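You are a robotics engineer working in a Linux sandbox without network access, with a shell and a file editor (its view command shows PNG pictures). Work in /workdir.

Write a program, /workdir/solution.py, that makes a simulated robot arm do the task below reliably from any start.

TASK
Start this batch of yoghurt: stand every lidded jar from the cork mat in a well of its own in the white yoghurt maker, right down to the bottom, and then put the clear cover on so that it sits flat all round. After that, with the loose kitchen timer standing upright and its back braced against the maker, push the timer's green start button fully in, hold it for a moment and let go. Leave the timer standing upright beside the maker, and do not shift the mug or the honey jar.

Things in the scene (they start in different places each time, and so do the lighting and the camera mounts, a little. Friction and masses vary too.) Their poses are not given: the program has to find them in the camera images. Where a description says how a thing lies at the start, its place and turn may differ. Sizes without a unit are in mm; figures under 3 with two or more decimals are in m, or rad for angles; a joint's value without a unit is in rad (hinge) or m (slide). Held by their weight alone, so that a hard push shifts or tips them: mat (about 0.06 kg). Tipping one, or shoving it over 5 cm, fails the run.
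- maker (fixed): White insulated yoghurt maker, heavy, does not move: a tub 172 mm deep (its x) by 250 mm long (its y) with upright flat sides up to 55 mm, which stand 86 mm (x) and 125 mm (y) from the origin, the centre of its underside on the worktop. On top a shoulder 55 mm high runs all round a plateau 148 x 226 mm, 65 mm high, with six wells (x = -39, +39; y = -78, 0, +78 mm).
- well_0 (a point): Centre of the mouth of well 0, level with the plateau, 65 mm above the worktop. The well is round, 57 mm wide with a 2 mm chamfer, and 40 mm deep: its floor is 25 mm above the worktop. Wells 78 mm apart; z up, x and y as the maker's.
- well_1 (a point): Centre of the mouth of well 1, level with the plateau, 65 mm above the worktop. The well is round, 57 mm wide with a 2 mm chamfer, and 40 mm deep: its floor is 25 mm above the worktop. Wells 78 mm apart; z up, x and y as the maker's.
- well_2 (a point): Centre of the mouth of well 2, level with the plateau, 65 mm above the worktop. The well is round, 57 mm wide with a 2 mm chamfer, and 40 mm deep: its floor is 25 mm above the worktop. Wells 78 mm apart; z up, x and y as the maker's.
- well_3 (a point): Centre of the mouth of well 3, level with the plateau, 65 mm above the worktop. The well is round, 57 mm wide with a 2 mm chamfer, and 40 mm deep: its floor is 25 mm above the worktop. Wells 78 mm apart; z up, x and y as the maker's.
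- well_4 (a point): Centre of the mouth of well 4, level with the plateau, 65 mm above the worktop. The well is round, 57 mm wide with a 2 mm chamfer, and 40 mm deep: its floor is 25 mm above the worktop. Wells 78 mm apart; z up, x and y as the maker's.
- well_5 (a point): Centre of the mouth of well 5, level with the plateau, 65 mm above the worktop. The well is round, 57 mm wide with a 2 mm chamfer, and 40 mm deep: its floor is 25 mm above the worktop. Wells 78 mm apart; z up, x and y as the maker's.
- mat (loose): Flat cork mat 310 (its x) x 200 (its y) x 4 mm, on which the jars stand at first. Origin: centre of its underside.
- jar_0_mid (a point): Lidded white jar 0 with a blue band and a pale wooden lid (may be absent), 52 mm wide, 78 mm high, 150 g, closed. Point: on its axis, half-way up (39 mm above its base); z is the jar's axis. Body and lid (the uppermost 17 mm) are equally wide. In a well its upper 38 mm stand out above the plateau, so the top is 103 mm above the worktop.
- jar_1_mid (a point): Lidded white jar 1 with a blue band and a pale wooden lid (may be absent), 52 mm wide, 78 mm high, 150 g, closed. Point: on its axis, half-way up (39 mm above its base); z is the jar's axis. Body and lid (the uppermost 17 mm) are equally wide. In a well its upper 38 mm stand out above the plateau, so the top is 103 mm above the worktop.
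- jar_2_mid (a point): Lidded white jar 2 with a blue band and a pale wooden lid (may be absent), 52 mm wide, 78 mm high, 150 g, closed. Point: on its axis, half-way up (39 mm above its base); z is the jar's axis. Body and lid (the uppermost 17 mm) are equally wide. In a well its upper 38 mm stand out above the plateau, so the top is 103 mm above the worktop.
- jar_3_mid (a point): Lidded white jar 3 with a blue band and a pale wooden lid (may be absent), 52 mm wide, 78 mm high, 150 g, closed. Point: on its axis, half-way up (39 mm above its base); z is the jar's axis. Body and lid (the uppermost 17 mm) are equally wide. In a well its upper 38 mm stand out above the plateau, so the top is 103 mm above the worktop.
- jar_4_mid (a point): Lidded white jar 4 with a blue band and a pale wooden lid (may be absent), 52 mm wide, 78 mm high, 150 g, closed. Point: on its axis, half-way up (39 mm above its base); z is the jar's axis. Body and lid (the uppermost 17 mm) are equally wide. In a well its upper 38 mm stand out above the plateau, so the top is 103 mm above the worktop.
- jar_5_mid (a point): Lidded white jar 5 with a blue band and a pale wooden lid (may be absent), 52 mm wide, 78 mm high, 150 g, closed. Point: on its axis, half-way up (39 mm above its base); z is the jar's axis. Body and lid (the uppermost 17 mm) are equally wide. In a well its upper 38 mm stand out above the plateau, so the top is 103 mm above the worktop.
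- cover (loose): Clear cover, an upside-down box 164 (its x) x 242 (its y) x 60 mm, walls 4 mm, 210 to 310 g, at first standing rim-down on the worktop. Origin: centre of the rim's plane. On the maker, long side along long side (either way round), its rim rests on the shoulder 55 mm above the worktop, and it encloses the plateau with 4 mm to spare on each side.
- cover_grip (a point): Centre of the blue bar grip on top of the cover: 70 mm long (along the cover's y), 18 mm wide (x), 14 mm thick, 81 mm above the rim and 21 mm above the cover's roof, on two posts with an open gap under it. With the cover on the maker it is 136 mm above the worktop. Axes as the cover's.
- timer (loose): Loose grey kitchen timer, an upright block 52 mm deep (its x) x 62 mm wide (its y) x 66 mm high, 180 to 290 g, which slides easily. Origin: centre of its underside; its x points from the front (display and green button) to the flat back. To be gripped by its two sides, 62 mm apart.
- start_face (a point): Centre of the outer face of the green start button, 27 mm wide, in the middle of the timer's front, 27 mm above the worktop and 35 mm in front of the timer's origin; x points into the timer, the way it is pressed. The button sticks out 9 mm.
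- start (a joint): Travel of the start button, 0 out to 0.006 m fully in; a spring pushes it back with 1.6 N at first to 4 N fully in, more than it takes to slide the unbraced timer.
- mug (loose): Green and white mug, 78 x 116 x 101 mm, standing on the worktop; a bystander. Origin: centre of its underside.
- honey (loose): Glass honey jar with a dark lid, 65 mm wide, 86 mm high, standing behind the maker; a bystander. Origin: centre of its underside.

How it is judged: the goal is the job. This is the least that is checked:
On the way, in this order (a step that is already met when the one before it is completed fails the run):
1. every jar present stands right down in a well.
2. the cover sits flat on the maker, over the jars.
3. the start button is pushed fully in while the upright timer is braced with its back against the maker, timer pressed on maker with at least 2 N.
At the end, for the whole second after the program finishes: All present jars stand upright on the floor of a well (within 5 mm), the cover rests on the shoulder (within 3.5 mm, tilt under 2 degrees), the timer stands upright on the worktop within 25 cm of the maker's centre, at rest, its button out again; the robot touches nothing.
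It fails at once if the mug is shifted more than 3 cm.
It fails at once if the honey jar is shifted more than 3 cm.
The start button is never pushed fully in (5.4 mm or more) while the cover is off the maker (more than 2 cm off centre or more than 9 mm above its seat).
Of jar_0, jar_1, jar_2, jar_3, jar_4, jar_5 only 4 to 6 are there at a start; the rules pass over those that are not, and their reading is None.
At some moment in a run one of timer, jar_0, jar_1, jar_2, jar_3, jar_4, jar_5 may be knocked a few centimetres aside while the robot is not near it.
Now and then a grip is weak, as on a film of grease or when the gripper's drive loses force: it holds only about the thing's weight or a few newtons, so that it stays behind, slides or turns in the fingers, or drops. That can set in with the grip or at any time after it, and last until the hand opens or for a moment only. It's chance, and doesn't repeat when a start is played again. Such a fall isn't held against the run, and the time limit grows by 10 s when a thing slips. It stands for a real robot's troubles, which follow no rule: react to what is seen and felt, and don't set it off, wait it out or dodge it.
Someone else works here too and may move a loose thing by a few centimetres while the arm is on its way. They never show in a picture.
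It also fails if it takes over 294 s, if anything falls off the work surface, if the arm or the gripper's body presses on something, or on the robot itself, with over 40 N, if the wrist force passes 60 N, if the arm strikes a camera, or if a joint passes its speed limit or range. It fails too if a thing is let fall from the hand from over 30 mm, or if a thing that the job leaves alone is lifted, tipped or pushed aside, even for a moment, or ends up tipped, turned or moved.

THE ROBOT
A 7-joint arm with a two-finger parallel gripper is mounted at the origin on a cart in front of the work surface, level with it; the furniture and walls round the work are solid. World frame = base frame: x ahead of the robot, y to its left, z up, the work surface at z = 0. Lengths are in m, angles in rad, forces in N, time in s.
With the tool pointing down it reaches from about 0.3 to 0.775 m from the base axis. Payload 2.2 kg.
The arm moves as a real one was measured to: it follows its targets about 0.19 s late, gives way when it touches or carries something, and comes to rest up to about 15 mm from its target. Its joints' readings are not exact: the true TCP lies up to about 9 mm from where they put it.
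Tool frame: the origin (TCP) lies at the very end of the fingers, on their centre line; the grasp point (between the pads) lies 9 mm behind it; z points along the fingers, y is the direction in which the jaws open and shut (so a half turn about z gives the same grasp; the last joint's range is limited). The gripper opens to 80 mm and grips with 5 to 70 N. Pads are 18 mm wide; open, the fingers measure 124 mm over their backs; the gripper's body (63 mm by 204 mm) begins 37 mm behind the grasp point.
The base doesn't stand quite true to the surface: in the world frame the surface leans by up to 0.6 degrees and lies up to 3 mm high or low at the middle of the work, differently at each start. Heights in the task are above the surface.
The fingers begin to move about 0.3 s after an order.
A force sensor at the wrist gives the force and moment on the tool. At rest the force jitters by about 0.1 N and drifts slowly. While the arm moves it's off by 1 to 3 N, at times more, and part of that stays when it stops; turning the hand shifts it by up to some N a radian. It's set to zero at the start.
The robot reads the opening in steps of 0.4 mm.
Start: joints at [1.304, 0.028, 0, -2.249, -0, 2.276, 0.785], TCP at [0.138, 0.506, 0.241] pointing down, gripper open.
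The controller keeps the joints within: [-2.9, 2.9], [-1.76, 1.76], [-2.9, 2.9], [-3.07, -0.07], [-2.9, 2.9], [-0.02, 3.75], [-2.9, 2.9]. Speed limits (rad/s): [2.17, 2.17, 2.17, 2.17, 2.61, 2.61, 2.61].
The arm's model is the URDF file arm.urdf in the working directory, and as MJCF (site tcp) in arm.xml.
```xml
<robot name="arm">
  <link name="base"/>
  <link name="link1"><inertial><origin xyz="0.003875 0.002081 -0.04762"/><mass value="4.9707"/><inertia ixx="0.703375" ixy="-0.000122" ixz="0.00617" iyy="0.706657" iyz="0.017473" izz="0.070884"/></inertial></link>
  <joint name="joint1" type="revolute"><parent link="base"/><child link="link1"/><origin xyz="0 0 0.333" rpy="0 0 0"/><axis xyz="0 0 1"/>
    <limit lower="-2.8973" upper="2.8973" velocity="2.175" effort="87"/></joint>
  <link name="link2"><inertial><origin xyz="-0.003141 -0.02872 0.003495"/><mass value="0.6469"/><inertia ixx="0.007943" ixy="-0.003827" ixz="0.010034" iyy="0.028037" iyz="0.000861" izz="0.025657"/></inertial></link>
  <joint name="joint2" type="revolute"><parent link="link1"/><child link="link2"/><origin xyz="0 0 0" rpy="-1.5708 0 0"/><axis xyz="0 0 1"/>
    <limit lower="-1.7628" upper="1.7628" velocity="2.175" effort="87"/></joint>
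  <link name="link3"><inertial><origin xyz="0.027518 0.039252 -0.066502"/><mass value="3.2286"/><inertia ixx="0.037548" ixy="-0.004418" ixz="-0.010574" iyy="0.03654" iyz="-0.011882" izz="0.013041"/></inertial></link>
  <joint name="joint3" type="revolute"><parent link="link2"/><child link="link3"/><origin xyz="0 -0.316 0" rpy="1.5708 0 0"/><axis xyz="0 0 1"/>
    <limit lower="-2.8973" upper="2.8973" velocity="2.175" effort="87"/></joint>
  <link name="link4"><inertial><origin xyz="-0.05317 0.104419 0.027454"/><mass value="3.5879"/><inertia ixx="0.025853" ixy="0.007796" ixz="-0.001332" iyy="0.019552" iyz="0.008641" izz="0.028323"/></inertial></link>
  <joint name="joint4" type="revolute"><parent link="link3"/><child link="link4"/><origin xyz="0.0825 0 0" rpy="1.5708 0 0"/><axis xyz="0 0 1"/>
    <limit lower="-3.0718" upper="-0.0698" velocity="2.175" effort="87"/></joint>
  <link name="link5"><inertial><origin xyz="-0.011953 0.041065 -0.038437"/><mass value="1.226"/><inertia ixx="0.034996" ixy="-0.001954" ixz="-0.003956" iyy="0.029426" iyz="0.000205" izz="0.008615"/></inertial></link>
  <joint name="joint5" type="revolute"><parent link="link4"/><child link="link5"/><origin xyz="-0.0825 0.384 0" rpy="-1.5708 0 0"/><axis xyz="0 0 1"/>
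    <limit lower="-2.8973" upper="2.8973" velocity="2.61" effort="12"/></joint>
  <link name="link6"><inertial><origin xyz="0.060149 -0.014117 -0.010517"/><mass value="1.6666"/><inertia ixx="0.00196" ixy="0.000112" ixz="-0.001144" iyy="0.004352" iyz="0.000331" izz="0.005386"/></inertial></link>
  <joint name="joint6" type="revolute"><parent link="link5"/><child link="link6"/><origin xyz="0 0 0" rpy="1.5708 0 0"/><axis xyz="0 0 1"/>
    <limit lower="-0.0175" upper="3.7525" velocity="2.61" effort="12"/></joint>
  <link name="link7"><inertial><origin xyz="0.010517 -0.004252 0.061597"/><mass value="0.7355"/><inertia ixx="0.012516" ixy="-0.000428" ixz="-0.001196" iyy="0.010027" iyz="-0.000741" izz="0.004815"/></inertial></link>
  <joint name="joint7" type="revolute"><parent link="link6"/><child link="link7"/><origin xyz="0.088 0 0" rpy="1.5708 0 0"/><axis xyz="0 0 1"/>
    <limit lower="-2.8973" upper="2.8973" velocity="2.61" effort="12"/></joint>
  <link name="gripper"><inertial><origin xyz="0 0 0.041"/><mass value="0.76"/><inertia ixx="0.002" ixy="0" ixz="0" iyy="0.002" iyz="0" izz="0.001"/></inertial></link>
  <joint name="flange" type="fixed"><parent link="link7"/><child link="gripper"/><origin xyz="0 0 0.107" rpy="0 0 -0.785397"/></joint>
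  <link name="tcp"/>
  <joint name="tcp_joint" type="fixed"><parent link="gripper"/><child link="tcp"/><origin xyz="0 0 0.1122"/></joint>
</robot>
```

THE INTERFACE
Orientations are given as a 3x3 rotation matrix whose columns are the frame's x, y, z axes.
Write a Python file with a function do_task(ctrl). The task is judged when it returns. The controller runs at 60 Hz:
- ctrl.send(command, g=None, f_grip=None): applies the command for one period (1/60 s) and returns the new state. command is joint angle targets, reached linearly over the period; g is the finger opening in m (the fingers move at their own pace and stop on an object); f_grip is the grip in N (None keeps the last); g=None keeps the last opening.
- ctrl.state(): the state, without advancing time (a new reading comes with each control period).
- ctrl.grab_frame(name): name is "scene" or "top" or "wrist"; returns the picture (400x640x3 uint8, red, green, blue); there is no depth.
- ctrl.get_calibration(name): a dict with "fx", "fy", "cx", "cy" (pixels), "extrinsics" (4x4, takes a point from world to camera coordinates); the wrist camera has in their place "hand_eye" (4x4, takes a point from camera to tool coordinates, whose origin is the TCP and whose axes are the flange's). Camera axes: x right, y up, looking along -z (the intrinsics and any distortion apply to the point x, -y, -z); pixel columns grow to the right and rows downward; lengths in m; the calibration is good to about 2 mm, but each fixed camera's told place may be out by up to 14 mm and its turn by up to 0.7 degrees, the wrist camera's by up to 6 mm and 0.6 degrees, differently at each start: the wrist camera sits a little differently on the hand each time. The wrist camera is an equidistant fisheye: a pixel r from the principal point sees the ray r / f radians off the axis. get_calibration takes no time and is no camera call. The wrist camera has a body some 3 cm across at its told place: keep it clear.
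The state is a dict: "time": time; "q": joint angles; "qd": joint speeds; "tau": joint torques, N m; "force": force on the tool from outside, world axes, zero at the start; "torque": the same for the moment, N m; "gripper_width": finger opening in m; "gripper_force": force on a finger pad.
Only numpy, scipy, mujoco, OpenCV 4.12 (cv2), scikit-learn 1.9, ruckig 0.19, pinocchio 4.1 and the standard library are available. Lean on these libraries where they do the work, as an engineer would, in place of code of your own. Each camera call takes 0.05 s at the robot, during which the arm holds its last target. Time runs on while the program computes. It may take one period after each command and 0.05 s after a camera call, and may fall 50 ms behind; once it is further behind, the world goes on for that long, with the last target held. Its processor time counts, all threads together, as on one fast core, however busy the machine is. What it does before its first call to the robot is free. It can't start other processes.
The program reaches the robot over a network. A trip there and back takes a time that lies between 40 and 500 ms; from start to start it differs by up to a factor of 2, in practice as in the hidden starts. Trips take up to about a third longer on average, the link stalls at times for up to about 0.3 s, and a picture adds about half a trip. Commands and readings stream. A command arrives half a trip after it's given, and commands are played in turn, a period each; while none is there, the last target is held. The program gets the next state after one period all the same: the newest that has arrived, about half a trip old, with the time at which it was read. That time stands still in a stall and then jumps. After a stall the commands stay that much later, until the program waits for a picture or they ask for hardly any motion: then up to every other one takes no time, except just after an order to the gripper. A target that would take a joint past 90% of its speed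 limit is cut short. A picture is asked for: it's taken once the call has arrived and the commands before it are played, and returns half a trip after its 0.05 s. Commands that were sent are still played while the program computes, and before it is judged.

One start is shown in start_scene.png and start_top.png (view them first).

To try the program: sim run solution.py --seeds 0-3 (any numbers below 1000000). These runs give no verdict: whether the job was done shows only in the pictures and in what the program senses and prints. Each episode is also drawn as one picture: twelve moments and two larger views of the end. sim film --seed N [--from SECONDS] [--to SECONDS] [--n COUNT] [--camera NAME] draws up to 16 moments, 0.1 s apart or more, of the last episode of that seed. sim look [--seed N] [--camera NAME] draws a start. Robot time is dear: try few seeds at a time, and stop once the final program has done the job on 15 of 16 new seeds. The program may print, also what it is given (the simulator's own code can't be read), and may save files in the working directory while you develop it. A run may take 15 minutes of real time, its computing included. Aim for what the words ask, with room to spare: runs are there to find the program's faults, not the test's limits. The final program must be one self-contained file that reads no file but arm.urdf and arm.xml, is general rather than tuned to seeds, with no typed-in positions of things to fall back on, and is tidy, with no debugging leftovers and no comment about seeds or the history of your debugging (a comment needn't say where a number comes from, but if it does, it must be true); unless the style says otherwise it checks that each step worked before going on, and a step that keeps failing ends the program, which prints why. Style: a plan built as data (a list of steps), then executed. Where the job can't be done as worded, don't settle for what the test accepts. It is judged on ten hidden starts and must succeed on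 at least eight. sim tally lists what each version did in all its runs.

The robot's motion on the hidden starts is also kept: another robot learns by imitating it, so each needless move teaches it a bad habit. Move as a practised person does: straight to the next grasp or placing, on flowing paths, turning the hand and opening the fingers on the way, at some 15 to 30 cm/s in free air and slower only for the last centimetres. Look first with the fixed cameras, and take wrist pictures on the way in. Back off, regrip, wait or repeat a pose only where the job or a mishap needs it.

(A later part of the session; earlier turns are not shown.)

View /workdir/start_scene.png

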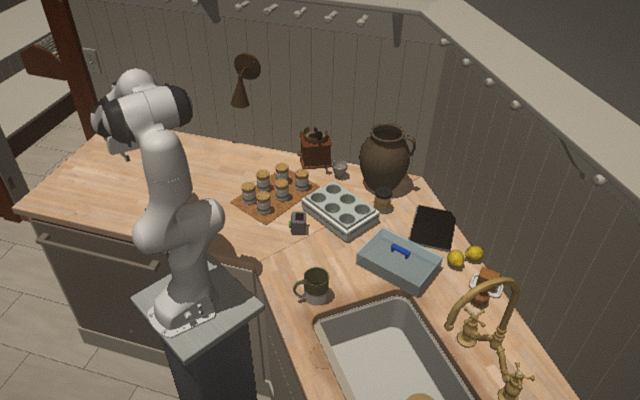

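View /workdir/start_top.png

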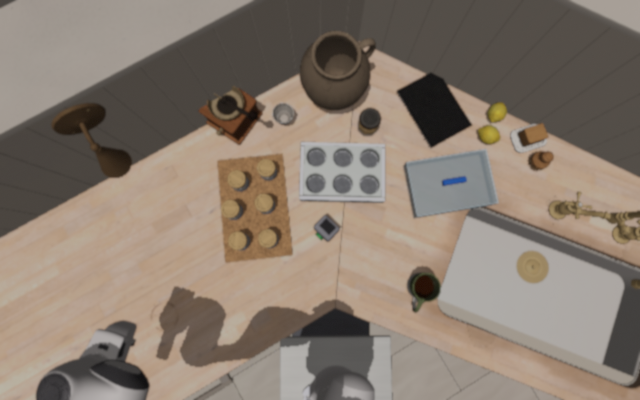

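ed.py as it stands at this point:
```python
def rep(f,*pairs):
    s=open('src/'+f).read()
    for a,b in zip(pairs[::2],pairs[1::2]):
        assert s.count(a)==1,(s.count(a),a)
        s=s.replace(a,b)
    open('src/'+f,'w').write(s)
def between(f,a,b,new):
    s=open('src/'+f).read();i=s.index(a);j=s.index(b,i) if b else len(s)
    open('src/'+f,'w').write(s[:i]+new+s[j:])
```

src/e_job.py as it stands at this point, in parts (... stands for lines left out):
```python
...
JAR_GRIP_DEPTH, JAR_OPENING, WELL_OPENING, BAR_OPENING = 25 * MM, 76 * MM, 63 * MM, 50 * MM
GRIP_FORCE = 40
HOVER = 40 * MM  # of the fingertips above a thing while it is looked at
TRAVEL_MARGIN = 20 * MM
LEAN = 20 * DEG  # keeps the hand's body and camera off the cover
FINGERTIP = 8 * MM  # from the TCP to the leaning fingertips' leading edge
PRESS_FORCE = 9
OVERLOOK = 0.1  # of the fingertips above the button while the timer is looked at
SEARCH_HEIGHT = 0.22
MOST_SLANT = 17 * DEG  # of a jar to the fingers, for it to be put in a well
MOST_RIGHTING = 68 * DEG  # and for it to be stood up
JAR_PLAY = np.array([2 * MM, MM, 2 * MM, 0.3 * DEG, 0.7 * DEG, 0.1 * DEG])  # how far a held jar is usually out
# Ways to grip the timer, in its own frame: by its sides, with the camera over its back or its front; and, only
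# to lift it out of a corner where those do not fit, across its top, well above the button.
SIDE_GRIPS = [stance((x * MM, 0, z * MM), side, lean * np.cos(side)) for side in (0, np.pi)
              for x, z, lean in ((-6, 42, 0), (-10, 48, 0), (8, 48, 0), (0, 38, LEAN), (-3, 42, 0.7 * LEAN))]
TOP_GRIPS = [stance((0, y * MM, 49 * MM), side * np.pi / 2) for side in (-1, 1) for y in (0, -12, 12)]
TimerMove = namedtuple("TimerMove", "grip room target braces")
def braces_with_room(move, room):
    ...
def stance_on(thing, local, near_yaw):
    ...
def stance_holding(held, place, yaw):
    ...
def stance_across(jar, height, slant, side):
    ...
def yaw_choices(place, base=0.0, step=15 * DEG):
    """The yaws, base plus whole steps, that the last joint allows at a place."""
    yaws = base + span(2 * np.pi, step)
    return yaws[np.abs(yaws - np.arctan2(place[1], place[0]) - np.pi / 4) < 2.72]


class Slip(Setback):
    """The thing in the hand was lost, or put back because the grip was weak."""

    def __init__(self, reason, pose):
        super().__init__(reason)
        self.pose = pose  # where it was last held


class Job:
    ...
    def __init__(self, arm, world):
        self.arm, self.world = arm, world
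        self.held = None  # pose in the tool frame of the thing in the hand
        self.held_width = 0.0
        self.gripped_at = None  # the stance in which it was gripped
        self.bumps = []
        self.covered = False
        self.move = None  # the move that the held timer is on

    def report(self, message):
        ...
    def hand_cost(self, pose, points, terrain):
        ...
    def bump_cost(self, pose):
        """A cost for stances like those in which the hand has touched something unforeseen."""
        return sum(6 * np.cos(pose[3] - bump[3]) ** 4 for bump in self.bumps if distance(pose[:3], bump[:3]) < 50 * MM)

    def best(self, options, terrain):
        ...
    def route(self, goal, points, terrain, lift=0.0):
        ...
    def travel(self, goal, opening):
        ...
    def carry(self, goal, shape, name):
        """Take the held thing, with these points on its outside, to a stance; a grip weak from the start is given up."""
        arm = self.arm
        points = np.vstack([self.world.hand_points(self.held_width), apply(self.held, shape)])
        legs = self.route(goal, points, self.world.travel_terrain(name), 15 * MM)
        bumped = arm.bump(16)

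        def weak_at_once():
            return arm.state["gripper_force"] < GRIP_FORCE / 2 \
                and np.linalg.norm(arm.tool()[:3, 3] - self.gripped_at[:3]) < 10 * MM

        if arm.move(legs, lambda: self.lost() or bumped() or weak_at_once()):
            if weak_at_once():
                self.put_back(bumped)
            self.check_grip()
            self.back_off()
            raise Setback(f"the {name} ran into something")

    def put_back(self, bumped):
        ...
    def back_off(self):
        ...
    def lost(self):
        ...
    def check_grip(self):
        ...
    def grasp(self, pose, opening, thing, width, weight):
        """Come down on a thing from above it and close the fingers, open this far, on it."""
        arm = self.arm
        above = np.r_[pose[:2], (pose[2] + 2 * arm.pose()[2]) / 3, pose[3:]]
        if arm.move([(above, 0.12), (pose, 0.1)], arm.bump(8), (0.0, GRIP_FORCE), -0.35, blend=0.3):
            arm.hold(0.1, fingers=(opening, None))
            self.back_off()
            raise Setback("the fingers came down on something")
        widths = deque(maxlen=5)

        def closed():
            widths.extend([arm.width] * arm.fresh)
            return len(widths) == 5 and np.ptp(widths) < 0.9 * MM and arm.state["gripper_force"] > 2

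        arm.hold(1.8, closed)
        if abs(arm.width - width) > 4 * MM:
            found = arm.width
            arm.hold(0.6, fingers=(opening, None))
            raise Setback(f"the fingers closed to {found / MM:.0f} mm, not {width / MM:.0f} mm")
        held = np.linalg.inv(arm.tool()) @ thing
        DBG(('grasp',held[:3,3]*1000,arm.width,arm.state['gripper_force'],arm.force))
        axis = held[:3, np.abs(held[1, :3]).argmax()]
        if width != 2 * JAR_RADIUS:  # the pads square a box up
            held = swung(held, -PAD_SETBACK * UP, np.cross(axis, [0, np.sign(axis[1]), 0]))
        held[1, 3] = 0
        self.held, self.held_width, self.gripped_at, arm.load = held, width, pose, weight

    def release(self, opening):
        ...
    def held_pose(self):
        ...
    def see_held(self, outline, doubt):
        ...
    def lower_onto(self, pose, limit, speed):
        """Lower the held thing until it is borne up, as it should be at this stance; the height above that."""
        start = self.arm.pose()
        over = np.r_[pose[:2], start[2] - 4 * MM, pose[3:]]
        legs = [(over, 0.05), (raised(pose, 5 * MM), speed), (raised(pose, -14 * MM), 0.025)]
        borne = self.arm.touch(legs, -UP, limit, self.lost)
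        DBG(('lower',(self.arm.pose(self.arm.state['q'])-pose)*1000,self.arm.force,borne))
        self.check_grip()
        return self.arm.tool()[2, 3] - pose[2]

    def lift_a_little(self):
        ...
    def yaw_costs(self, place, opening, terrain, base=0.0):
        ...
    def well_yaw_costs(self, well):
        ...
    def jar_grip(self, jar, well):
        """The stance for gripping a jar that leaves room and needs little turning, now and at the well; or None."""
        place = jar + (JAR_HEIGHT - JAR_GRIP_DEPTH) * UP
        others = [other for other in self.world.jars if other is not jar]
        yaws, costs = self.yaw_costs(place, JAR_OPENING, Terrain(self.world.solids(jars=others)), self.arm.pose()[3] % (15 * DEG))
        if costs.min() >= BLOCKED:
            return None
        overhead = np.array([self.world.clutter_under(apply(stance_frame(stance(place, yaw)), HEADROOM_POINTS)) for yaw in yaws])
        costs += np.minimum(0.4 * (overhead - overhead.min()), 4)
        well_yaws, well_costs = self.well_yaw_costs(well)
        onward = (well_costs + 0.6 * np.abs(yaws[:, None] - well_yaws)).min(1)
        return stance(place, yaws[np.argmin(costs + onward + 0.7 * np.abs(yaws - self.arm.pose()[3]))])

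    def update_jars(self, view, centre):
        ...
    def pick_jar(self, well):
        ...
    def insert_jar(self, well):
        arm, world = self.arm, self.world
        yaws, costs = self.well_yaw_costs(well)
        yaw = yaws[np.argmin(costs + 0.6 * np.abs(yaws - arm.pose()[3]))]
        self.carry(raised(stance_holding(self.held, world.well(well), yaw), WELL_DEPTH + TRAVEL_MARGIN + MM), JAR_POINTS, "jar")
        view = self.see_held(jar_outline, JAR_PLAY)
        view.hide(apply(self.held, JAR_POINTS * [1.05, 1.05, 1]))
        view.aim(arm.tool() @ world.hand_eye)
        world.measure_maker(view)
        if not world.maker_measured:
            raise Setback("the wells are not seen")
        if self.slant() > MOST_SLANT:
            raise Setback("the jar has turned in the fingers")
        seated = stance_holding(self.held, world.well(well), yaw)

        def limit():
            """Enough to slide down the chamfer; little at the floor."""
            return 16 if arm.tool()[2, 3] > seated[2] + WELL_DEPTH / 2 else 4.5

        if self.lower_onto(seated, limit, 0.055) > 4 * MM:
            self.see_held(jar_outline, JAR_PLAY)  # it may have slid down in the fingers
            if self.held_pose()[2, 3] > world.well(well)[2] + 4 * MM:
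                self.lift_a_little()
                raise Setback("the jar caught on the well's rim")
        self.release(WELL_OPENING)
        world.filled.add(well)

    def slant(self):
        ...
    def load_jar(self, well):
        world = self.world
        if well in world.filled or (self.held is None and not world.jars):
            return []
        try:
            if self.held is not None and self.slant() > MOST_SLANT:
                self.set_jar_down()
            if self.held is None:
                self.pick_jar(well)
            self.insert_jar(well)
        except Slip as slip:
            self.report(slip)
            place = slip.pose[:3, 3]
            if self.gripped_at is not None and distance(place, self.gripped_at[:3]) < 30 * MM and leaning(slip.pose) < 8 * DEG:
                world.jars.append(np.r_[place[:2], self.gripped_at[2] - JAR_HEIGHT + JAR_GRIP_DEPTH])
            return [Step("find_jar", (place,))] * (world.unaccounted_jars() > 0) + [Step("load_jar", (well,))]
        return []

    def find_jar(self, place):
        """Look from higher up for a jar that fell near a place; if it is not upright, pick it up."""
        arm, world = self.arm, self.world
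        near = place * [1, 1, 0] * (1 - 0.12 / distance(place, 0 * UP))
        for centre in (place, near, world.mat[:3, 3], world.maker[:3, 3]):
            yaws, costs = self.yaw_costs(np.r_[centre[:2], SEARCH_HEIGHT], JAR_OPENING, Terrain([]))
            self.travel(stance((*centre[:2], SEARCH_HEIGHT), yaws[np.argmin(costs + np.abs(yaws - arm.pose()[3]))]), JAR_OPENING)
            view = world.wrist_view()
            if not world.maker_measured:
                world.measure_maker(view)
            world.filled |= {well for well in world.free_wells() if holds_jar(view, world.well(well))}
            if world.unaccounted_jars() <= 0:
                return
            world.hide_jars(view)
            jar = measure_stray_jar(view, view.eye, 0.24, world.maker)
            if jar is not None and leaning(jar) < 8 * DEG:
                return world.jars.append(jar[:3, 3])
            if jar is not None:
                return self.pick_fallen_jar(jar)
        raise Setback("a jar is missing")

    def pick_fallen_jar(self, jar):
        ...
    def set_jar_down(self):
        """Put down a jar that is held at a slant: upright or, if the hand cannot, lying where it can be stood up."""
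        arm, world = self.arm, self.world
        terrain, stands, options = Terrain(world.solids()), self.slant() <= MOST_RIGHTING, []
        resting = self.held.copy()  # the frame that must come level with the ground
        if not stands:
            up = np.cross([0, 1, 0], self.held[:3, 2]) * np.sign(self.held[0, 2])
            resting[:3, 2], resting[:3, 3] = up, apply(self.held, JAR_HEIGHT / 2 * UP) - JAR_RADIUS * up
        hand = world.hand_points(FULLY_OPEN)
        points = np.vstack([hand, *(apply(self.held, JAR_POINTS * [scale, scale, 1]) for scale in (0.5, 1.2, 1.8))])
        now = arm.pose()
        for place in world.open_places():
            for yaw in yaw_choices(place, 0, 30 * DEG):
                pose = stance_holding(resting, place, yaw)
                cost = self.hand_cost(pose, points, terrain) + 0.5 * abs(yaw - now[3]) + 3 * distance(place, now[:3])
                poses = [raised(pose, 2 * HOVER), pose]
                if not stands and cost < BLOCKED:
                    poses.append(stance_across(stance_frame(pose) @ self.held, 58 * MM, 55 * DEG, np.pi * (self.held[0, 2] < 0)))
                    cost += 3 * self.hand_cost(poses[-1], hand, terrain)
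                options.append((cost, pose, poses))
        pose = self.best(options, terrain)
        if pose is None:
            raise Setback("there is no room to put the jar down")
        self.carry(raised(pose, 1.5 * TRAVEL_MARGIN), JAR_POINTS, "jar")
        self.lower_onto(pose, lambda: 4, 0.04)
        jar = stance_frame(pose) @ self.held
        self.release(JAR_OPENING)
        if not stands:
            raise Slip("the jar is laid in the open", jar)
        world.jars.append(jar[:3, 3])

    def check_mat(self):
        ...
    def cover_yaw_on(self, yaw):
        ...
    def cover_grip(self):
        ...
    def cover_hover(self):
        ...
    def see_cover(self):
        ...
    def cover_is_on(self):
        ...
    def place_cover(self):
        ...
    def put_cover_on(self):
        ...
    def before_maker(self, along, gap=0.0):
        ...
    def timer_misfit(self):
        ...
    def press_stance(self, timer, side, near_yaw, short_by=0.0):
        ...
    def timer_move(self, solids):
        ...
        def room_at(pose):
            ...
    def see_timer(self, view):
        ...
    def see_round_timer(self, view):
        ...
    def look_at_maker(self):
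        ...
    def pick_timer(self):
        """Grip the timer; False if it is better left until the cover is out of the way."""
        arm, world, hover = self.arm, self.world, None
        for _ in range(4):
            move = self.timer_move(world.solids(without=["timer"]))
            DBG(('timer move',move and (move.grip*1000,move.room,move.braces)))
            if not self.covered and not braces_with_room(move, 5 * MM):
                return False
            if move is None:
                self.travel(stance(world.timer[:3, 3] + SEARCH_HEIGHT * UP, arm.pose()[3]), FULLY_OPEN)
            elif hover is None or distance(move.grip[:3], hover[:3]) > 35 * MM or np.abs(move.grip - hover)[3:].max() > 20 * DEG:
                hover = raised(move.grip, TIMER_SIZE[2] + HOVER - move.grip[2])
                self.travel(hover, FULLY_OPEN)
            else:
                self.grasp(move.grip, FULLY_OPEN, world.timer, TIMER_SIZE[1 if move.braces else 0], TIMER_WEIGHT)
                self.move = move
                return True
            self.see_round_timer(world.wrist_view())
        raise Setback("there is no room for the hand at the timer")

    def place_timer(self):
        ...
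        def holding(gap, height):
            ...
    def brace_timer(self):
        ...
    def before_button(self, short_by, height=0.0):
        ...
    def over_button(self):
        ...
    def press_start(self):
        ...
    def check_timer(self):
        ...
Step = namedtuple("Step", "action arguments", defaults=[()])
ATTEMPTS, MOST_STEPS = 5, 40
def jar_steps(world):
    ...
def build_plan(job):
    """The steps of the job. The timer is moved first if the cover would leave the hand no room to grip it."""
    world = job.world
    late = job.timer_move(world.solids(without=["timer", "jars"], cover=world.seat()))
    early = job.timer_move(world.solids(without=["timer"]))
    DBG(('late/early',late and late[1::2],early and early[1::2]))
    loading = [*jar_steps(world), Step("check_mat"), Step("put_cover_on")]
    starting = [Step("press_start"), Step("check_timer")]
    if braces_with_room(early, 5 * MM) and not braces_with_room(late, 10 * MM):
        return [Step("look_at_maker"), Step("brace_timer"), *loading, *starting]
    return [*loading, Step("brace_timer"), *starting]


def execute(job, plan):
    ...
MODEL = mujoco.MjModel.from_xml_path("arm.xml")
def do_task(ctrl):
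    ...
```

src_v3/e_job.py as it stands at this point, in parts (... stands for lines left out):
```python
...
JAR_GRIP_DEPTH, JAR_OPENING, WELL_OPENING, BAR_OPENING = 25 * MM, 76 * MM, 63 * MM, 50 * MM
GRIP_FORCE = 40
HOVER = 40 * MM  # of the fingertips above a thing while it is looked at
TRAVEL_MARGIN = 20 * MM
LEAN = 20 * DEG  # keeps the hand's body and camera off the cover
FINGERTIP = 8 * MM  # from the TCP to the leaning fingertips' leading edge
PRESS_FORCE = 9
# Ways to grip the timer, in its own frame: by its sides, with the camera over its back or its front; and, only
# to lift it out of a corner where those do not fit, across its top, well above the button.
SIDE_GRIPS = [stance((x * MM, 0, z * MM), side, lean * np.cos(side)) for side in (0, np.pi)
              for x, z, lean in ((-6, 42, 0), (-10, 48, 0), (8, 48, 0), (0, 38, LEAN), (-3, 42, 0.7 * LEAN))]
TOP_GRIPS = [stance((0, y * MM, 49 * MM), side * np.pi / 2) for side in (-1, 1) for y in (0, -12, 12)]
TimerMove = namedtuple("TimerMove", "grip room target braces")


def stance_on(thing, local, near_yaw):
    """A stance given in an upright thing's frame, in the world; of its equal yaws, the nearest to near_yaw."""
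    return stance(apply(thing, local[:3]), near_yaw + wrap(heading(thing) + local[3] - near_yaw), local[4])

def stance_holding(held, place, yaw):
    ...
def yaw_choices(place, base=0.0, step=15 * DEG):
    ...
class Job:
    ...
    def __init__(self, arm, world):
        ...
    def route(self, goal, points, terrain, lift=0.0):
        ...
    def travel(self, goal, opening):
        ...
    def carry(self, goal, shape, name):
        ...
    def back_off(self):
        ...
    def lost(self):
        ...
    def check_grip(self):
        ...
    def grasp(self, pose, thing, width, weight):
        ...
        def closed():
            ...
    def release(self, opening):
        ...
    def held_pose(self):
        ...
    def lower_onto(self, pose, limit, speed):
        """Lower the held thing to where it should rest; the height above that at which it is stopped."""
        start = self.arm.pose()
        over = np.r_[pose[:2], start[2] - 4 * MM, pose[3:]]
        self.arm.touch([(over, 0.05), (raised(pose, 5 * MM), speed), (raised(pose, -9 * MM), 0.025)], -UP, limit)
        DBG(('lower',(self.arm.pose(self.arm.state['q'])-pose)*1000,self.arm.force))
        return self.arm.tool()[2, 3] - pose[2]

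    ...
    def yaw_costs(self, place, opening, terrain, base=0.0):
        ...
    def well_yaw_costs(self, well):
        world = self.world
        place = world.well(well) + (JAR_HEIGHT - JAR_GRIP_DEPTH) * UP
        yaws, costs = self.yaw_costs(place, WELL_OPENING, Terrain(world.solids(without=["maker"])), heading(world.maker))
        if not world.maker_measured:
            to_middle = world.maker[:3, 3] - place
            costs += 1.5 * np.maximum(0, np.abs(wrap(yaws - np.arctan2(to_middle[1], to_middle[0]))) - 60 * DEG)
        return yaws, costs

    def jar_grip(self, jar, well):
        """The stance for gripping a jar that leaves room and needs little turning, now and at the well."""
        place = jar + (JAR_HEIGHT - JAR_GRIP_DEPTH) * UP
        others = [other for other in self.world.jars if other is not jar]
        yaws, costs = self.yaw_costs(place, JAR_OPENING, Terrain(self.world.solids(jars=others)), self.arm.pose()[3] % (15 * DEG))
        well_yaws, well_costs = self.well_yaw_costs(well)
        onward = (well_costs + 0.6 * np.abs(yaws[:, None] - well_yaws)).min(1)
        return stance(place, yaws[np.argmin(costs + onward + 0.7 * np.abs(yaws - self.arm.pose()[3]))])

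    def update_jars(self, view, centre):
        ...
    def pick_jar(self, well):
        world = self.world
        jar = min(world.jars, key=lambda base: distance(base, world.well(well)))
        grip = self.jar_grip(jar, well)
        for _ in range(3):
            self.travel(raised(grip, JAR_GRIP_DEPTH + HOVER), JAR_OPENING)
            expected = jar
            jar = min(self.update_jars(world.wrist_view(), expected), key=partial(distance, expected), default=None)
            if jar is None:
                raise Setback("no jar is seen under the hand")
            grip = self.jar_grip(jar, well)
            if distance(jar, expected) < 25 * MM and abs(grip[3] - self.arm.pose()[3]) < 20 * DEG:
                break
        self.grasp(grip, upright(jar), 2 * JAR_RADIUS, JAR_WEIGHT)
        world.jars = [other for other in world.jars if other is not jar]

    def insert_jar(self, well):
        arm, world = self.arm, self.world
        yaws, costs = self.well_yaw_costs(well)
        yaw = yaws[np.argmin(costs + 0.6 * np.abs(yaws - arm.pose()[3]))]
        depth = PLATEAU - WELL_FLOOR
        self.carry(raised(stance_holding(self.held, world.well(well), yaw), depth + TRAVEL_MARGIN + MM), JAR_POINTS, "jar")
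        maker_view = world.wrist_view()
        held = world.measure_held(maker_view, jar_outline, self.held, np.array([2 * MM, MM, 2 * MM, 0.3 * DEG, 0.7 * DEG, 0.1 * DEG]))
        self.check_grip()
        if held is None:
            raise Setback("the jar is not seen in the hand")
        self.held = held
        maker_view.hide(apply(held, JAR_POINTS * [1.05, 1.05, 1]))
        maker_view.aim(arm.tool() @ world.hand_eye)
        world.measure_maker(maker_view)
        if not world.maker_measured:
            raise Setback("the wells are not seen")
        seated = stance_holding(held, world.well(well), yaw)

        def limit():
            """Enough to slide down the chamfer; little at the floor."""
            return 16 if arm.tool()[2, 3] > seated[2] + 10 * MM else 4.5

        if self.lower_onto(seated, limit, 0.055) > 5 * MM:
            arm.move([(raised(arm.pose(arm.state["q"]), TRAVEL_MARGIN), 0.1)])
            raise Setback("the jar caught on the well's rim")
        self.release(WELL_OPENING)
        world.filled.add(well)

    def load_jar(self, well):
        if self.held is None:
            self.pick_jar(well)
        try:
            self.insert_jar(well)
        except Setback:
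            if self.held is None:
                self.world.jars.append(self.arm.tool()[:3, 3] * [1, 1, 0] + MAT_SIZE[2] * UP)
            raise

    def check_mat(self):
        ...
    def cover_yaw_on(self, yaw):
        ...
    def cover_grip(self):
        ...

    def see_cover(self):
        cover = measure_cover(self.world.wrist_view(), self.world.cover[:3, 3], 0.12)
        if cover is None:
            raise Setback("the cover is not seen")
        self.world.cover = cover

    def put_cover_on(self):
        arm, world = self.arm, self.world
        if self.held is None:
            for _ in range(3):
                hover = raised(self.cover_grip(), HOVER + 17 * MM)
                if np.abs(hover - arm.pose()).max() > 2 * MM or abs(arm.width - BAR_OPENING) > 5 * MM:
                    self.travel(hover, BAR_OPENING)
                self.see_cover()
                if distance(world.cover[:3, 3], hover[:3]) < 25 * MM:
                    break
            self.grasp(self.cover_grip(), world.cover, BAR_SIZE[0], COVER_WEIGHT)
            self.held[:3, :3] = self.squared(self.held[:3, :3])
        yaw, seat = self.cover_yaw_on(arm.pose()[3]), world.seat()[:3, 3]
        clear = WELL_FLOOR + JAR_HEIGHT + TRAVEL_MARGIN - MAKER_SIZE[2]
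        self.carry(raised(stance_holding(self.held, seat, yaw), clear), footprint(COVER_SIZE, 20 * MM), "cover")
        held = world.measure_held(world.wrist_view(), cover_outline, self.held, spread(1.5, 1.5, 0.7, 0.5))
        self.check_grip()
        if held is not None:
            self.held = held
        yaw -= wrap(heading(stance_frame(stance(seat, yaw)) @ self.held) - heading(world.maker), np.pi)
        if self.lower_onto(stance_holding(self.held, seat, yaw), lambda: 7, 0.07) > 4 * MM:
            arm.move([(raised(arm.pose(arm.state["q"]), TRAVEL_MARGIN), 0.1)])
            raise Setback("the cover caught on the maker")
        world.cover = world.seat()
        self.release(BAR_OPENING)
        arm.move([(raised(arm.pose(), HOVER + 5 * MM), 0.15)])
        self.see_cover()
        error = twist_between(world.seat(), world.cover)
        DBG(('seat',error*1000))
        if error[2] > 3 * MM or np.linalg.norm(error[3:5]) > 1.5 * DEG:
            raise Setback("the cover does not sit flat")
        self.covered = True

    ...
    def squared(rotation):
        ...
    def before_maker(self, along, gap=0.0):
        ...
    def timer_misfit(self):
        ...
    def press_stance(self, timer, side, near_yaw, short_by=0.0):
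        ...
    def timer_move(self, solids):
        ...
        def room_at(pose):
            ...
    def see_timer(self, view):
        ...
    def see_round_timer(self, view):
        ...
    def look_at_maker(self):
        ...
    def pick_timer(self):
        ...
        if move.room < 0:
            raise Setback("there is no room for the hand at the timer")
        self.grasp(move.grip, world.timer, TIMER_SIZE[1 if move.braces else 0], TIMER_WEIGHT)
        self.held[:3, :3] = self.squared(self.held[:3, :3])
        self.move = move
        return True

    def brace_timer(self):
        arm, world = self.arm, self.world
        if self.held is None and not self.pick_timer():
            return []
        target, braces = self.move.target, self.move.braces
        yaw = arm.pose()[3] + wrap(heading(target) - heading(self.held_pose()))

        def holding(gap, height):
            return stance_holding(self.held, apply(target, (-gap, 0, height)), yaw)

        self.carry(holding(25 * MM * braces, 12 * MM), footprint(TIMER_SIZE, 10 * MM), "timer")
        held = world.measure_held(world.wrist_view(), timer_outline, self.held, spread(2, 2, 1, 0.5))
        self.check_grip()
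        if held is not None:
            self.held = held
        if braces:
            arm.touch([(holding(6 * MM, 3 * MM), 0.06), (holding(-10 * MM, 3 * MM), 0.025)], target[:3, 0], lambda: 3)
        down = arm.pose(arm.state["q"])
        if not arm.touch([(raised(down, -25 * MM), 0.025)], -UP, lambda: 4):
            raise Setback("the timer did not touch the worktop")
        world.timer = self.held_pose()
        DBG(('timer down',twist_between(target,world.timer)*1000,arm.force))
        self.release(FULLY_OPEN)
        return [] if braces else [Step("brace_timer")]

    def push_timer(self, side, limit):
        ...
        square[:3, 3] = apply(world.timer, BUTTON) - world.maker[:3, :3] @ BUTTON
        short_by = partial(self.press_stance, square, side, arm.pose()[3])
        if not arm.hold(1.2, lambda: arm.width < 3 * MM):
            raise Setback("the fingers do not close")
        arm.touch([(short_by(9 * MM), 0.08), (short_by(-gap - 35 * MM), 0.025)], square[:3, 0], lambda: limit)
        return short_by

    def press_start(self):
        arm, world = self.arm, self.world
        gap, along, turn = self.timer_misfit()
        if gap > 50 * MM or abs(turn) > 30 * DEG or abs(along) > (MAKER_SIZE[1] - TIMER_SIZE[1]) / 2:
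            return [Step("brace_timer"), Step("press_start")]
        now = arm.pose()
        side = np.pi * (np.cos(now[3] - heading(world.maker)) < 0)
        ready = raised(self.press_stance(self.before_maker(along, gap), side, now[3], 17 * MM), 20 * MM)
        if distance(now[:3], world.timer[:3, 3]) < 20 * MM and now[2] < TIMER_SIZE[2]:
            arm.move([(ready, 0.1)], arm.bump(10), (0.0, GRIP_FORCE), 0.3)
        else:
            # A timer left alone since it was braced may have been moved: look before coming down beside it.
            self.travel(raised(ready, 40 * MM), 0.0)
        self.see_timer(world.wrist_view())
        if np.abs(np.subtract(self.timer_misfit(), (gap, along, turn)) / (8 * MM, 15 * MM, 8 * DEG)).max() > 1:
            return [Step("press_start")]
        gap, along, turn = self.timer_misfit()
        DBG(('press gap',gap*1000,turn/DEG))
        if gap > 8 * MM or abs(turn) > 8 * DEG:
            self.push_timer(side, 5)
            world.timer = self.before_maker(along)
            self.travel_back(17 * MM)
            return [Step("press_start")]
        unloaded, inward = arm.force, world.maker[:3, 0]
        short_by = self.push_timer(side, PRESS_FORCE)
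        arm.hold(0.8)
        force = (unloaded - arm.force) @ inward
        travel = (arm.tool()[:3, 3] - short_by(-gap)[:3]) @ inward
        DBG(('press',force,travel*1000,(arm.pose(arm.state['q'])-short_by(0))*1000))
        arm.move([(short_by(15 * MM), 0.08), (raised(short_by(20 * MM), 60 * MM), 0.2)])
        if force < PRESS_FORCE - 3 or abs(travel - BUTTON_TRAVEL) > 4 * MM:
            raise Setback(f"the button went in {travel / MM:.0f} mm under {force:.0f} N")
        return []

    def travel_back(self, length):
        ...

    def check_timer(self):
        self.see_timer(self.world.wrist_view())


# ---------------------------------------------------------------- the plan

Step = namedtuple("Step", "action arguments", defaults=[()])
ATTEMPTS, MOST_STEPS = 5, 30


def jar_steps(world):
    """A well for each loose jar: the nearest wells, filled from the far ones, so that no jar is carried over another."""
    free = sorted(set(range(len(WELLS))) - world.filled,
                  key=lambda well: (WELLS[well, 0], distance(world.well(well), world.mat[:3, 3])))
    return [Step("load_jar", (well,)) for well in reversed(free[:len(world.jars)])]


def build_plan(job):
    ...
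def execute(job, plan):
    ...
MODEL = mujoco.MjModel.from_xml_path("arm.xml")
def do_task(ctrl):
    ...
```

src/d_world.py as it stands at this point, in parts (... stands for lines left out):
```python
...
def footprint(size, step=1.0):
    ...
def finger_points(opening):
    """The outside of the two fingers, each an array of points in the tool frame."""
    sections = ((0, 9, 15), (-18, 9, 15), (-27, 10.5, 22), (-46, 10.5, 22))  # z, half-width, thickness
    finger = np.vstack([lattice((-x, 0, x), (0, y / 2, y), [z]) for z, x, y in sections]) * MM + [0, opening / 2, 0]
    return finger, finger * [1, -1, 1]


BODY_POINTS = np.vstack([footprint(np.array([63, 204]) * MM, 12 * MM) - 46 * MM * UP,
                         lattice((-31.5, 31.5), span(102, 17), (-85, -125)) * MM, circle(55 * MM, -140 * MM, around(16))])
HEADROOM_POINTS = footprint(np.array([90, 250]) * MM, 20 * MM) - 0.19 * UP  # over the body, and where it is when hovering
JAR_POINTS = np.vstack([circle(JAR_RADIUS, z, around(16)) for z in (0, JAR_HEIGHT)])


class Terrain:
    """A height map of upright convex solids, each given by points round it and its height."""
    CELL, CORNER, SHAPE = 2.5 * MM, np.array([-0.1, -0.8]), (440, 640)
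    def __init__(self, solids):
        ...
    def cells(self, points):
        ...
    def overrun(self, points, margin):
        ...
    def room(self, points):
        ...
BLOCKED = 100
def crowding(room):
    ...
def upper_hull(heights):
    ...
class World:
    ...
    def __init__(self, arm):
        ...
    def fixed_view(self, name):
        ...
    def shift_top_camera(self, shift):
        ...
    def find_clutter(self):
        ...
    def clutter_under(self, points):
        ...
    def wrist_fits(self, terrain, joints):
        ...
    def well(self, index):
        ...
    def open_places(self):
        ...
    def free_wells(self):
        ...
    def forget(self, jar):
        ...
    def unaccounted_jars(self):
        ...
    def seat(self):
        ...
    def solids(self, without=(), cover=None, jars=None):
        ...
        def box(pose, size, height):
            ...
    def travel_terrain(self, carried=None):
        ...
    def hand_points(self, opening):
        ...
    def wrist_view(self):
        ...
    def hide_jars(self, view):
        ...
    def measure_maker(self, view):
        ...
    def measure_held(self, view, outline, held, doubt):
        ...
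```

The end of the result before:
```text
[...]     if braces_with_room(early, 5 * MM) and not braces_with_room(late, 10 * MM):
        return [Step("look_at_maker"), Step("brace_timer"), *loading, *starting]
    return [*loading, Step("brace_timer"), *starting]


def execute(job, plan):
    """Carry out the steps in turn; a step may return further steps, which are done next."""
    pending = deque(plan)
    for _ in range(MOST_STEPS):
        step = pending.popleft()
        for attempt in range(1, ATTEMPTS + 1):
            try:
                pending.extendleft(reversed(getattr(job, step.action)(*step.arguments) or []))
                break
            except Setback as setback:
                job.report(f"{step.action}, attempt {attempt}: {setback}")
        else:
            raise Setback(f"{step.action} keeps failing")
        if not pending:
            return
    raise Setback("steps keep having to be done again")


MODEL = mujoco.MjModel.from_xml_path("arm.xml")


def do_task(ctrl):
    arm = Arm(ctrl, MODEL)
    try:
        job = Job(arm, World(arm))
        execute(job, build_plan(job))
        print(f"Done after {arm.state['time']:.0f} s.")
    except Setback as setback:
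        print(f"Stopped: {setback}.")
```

```bash
cd /workdir && sed -i 's/\bSlip\b/Astray/g; s/as slip:/as astray:/; s/\bslip\.pose/astray.pose/g; s/self.report(slip)/self.report(astray)/' src/e_job.py && python - <<'E'
from ed import *
rep('e_job.py',
'''    """The thing in the hand was lost, or put back because the grip was weak."""''','''    """A thing has left the hand or its place before its time, and must be found again."""''',
'  # where it was last held','  # where it last was',
'''        if width != 2 * JAR_RADIUS:  # the pads square a box up
            held = swung(held, -PAD_SETBACK * UP, np.cross(axis, [0, np.sign(axis[1]), 0]))
''','''        held = swung(held, -PAD_SETBACK * UP, np.cross(axis, [0, np.sign(axis[1]), 0]))  # the pads square it up
''',
'        borne = self.arm.touch(legs, -UP, limit, self.lost)\n','        self.arm.touch(legs, -UP, limit, self.lost)\n',
',self.arm.force,borne))',',self.arm.force))',
'''        world.timer = self.held_pose()
        world.timer[2, 3] = target[2, 3]
''','''        world.timer = self.held_pose()
        gap, along, turn = self.timer_misfit()
        world.timer = self.before_maker(along, max(gap, 0)) @ upright(0, turn)
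''',
'not braces_with_room(late, 10 * MM)','not braces_with_room(late, 15 * MM)',
'''Step = namedtuple("Step", "action arguments", defaults=[()])
ATTEMPTS''','ATTEMPTS',
'TimerMove = namedtuple','Step = namedtuple("Step", "action arguments", defaults=[()])\nTimerMove = namedtuple',
'        self.bumps = []\n','        self.bumps = []  # stances in which the hand touched something unforeseen\n',
'''"""A cost for stances like those in which the hand has touched something unforeseen."""''','''"""A cost for stances like those that led to a bump."""''',
'''"""Take the held thing, with these points on its outside, to a stance; a grip weak from the start is given up."""''',
'''"""Take the held thing, with these points on its outside, to a stance; put it back if the grip gives at once."""''',
'''        yaws, costs = self.yaw_costs(place, WELL_OPENING, Terrain(world.solids(without=["maker"])), heading(world.maker))
        if not world.maker_measured:
''','''        terrain = Terrain(world.solids(without=["maker"]))
        yaws, costs = self.yaw_costs(place, WELL_OPENING, terrain, heading(world.maker))
        if not world.maker_measured:  # have the camera over the wells
''',
'''        place = jar + (JAR_HEIGHT - JAR_GRIP_DEPTH) * UP
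        others = [other for other in self.world.jars if other is not jar]
        yaws, costs = self.yaw_costs(place, JAR_OPENING, Terrain(self.world.solids(jars=others)), self.arm.pose()[3] % (15 * DEG))
''','''        world, now, place = self.world, self.arm.pose()[3], jar + (JAR_HEIGHT - JAR_GRIP_DEPTH) * UP
        terrain = Terrain(world.solids(jars=[other for other in world.jars if other is not jar]))
        yaws, costs = self.yaw_costs(place, JAR_OPENING, terrain, now % (15 * DEG))
''',
'''        overhead = np.array([self.world.clutter_under(apply(stance_frame(stance(place, yaw)), HEADROOM_POINTS)) for yaw in yaws])
''','''        overhead = np.array([world.clutter_under(apply(stance_frame(stance(place, yaw)), HEADROOM)) for yaw in yaws])
''','0.7 * np.abs(yaws - self.arm.pose()[3]))])','0.7 * np.abs(yaws - now))])',
'''        self.carry(raised(stance_holding(self.held, world.well(well), yaw), WELL_DEPTH + TRAVEL_MARGIN + MM), JAR_POINTS, "jar")
''','''        over_well = raised(stance_holding(self.held, world.well(well), yaw), WELL_DEPTH + TRAVEL_MARGIN + MM)
        self.carry(over_well, JAR_POINTS, "jar")
''',
'''            if self.gripped_at is not None and distance(place, self.gripped_at[:3]) < 30 * MM and leaning(astray.pose) < 8 * DEG:
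''','''            left_behind = self.gripped_at is not None and distance(place, self.gripped_at[:3]) < 30 * MM
            if left_behind and leaning(astray.pose) < UPRIGHT:
''','leaning(jar) < 8 * DEG','leaning(jar) < UPRIGHT',
'MOST_SLANT = ','UPRIGHT = 8 * DEG  # the most that a standing jar seems to lean\nMOST_SLANT = ',
'''            yaws, costs = self.yaw_costs(np.r_[centre[:2], SEARCH_HEIGHT], JAR_OPENING, Terrain([]))
            self.travel(stance((*centre[:2], SEARCH_HEIGHT), yaws[np.argmin(costs + np.abs(yaws - arm.pose()[3]))]), JAR_OPENING)
''','''            vantage = np.r_[centre[:2], SEARCH_HEIGHT]
            yaws, costs = self.yaw_costs(vantage, JAR_OPENING, Terrain([]))
            self.travel(stance(vantage, yaws[np.argmin(costs + np.abs(yaws - arm.pose()[3]))]), JAR_OPENING)
''',
'''            if jar is not None and leaning(jar) < UPRIGHT:
                return world.jars.append(jar[:3, 3])
            if jar is not None:
                return self.pick_fallen_jar(jar)
''','''            if jar is None:
                continue
            if leaning(jar) < UPRIGHT:
                world.jars.append(jar[:3, 3])
            else:
                self.pick_fallen_jar(jar)
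            return
''',
'''                    poses.append(stance_across(stance_frame(pose) @ self.held, 58 * MM, 55 * DEG, np.pi * (self.held[0, 2] < 0)))
''','''                    lying = stance_frame(pose) @ self.held
                    poses.append(stance_across(lying, 58 * MM, 55 * DEG, np.pi * (self.held[0, 2] < 0)))
''',
'''            elif hover is None or distance(move.grip[:3], hover[:3]) > 35 * MM or np.abs(move.grip - hover)[3:].max() > 20 * DEG:
''','''            elif hover is None or distance(move.grip[:3], hover[:3]) > 35 * MM \\
                    or np.abs(move.grip - hover)[3:].max() > 20 * DEG:
''',
'''"""A well for each loose jar: the nearest wells, filled from the far ones, so that no jar is carried over another."""''',
'''"""A well for each loose jar: the nearest wells, filled from the far ones, so that no jar passes over another."""''',
'''    def load_jar(self, well):
''','''    def load_jar(self, well):
        """Put a jar in a well, unless a dropped one has landed in a well and made that needless."""
''',
'''    def put_cover_on(self):
''','''    def put_cover_on(self):
        """Fetch the cover, lower it over the jars and see that it sits flat."""
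''',
'''    def brace_timer(self):
''','''    def brace_timer(self):
        """Stand the timer with its back to the maker, in two moves if it is hemmed in."""
''',
'''    def press_start(self):
''','''    def press_start(self):
        """Push the button home with the closed fingertips, hold it and let go; force and travel show that it went in."""
'''.replace("Push the button home with the closed fingertips, hold it and let go; force and travel show that it went in.","Push the button home with the closed fingers, hold it and let go; force and travel show that it went in."),
'''    def insert_jar(self, well):
''','''    def insert_jar(self, well):
        """Carry the held jar over a well, measure both, and lower it to the floor."""
''')
rep('d_world.py','HEADROOM_POINTS = footprint(np.array([90, 250]) * MM, 20 * MM) - 0.19 * UP  # over the body, and where it is when hovering',
'HEADROOM = footprint(np.array([90, 250]) * MM, 20 * MM) - 0.19 * UP  # round the top of the body, when it hovers')
E
sed -n '206p;277p;359p;397,399p' src/b_vision.py; sed -n '92,94p' src/c_arm.py; sed -n '15,16p;31p' src/d_world.py; sed -n 1,12p src/a_head.py
```

```text
        error = steps[2:-2][best[1]] + 0.5 * (before - after)[best] / np.minimum((before - 2 * here + after)[best], -1e-6)
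    return np.array([view.read(channel, bases + height * axis + radius * (np.cos(turn) * facing + np.sin(turn) * sideways))
    tips = [circle(radius, 0.7 * MUG_HEIGHT, around(36)) for radius in np.linspace(MUG_RADIUS + 14 * MM, MUG_REACH - 6 * MM, 4)]
    DBG(('well',floor*1000,round(float(contrast),2),twist_between(upright(floor),found.pose)*1000,found.matched,round(found.share,2)))
    return contrast > 0.08 and found.matched > 25 and found.share > 0.7 and np.linalg.norm(found.pose[:3, 3] - floor) < 5 * MM

            wrist = np.array([self.data.body(name).xpos for name in ("link6", "link7")])
            if error > 0.003 or np.abs(self.model.jnt_range - q[:, None]).min() < 0.07 or abs(q[2]) > 0.7 or not fits(wrist):
                return False
BODY_POINTS = np.vstack([footprint(np.array([63, 204]) * MM, 12 * MM) - 46 * MM * UP,
                         lattice((-31.5, 31.5), span(102, 17), (-85, -125)) * MM, circle(55 * MM, -140 * MM, around(16))])
        return np.clip(np.round((points[:, :2] - self.CORNER) / self.CELL), 0, np.subtract(self.SHAPE, 1)).astype(np.int32)
"""Load the yoghurt maker, put its cover on and start the kitchen timer.

The fixed cameras give the layout, from which a plan (a list of steps) is built.
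Each step measures its target with the wrist camera on the way in, acts under a
force guard and checks the outcome; a step that keeps failing ends the program.
Lengths are in m, angles in rad, forces in N.
"""
from collections import deque, namedtuple
from functools import partial
from itertools import product

import cv2
```

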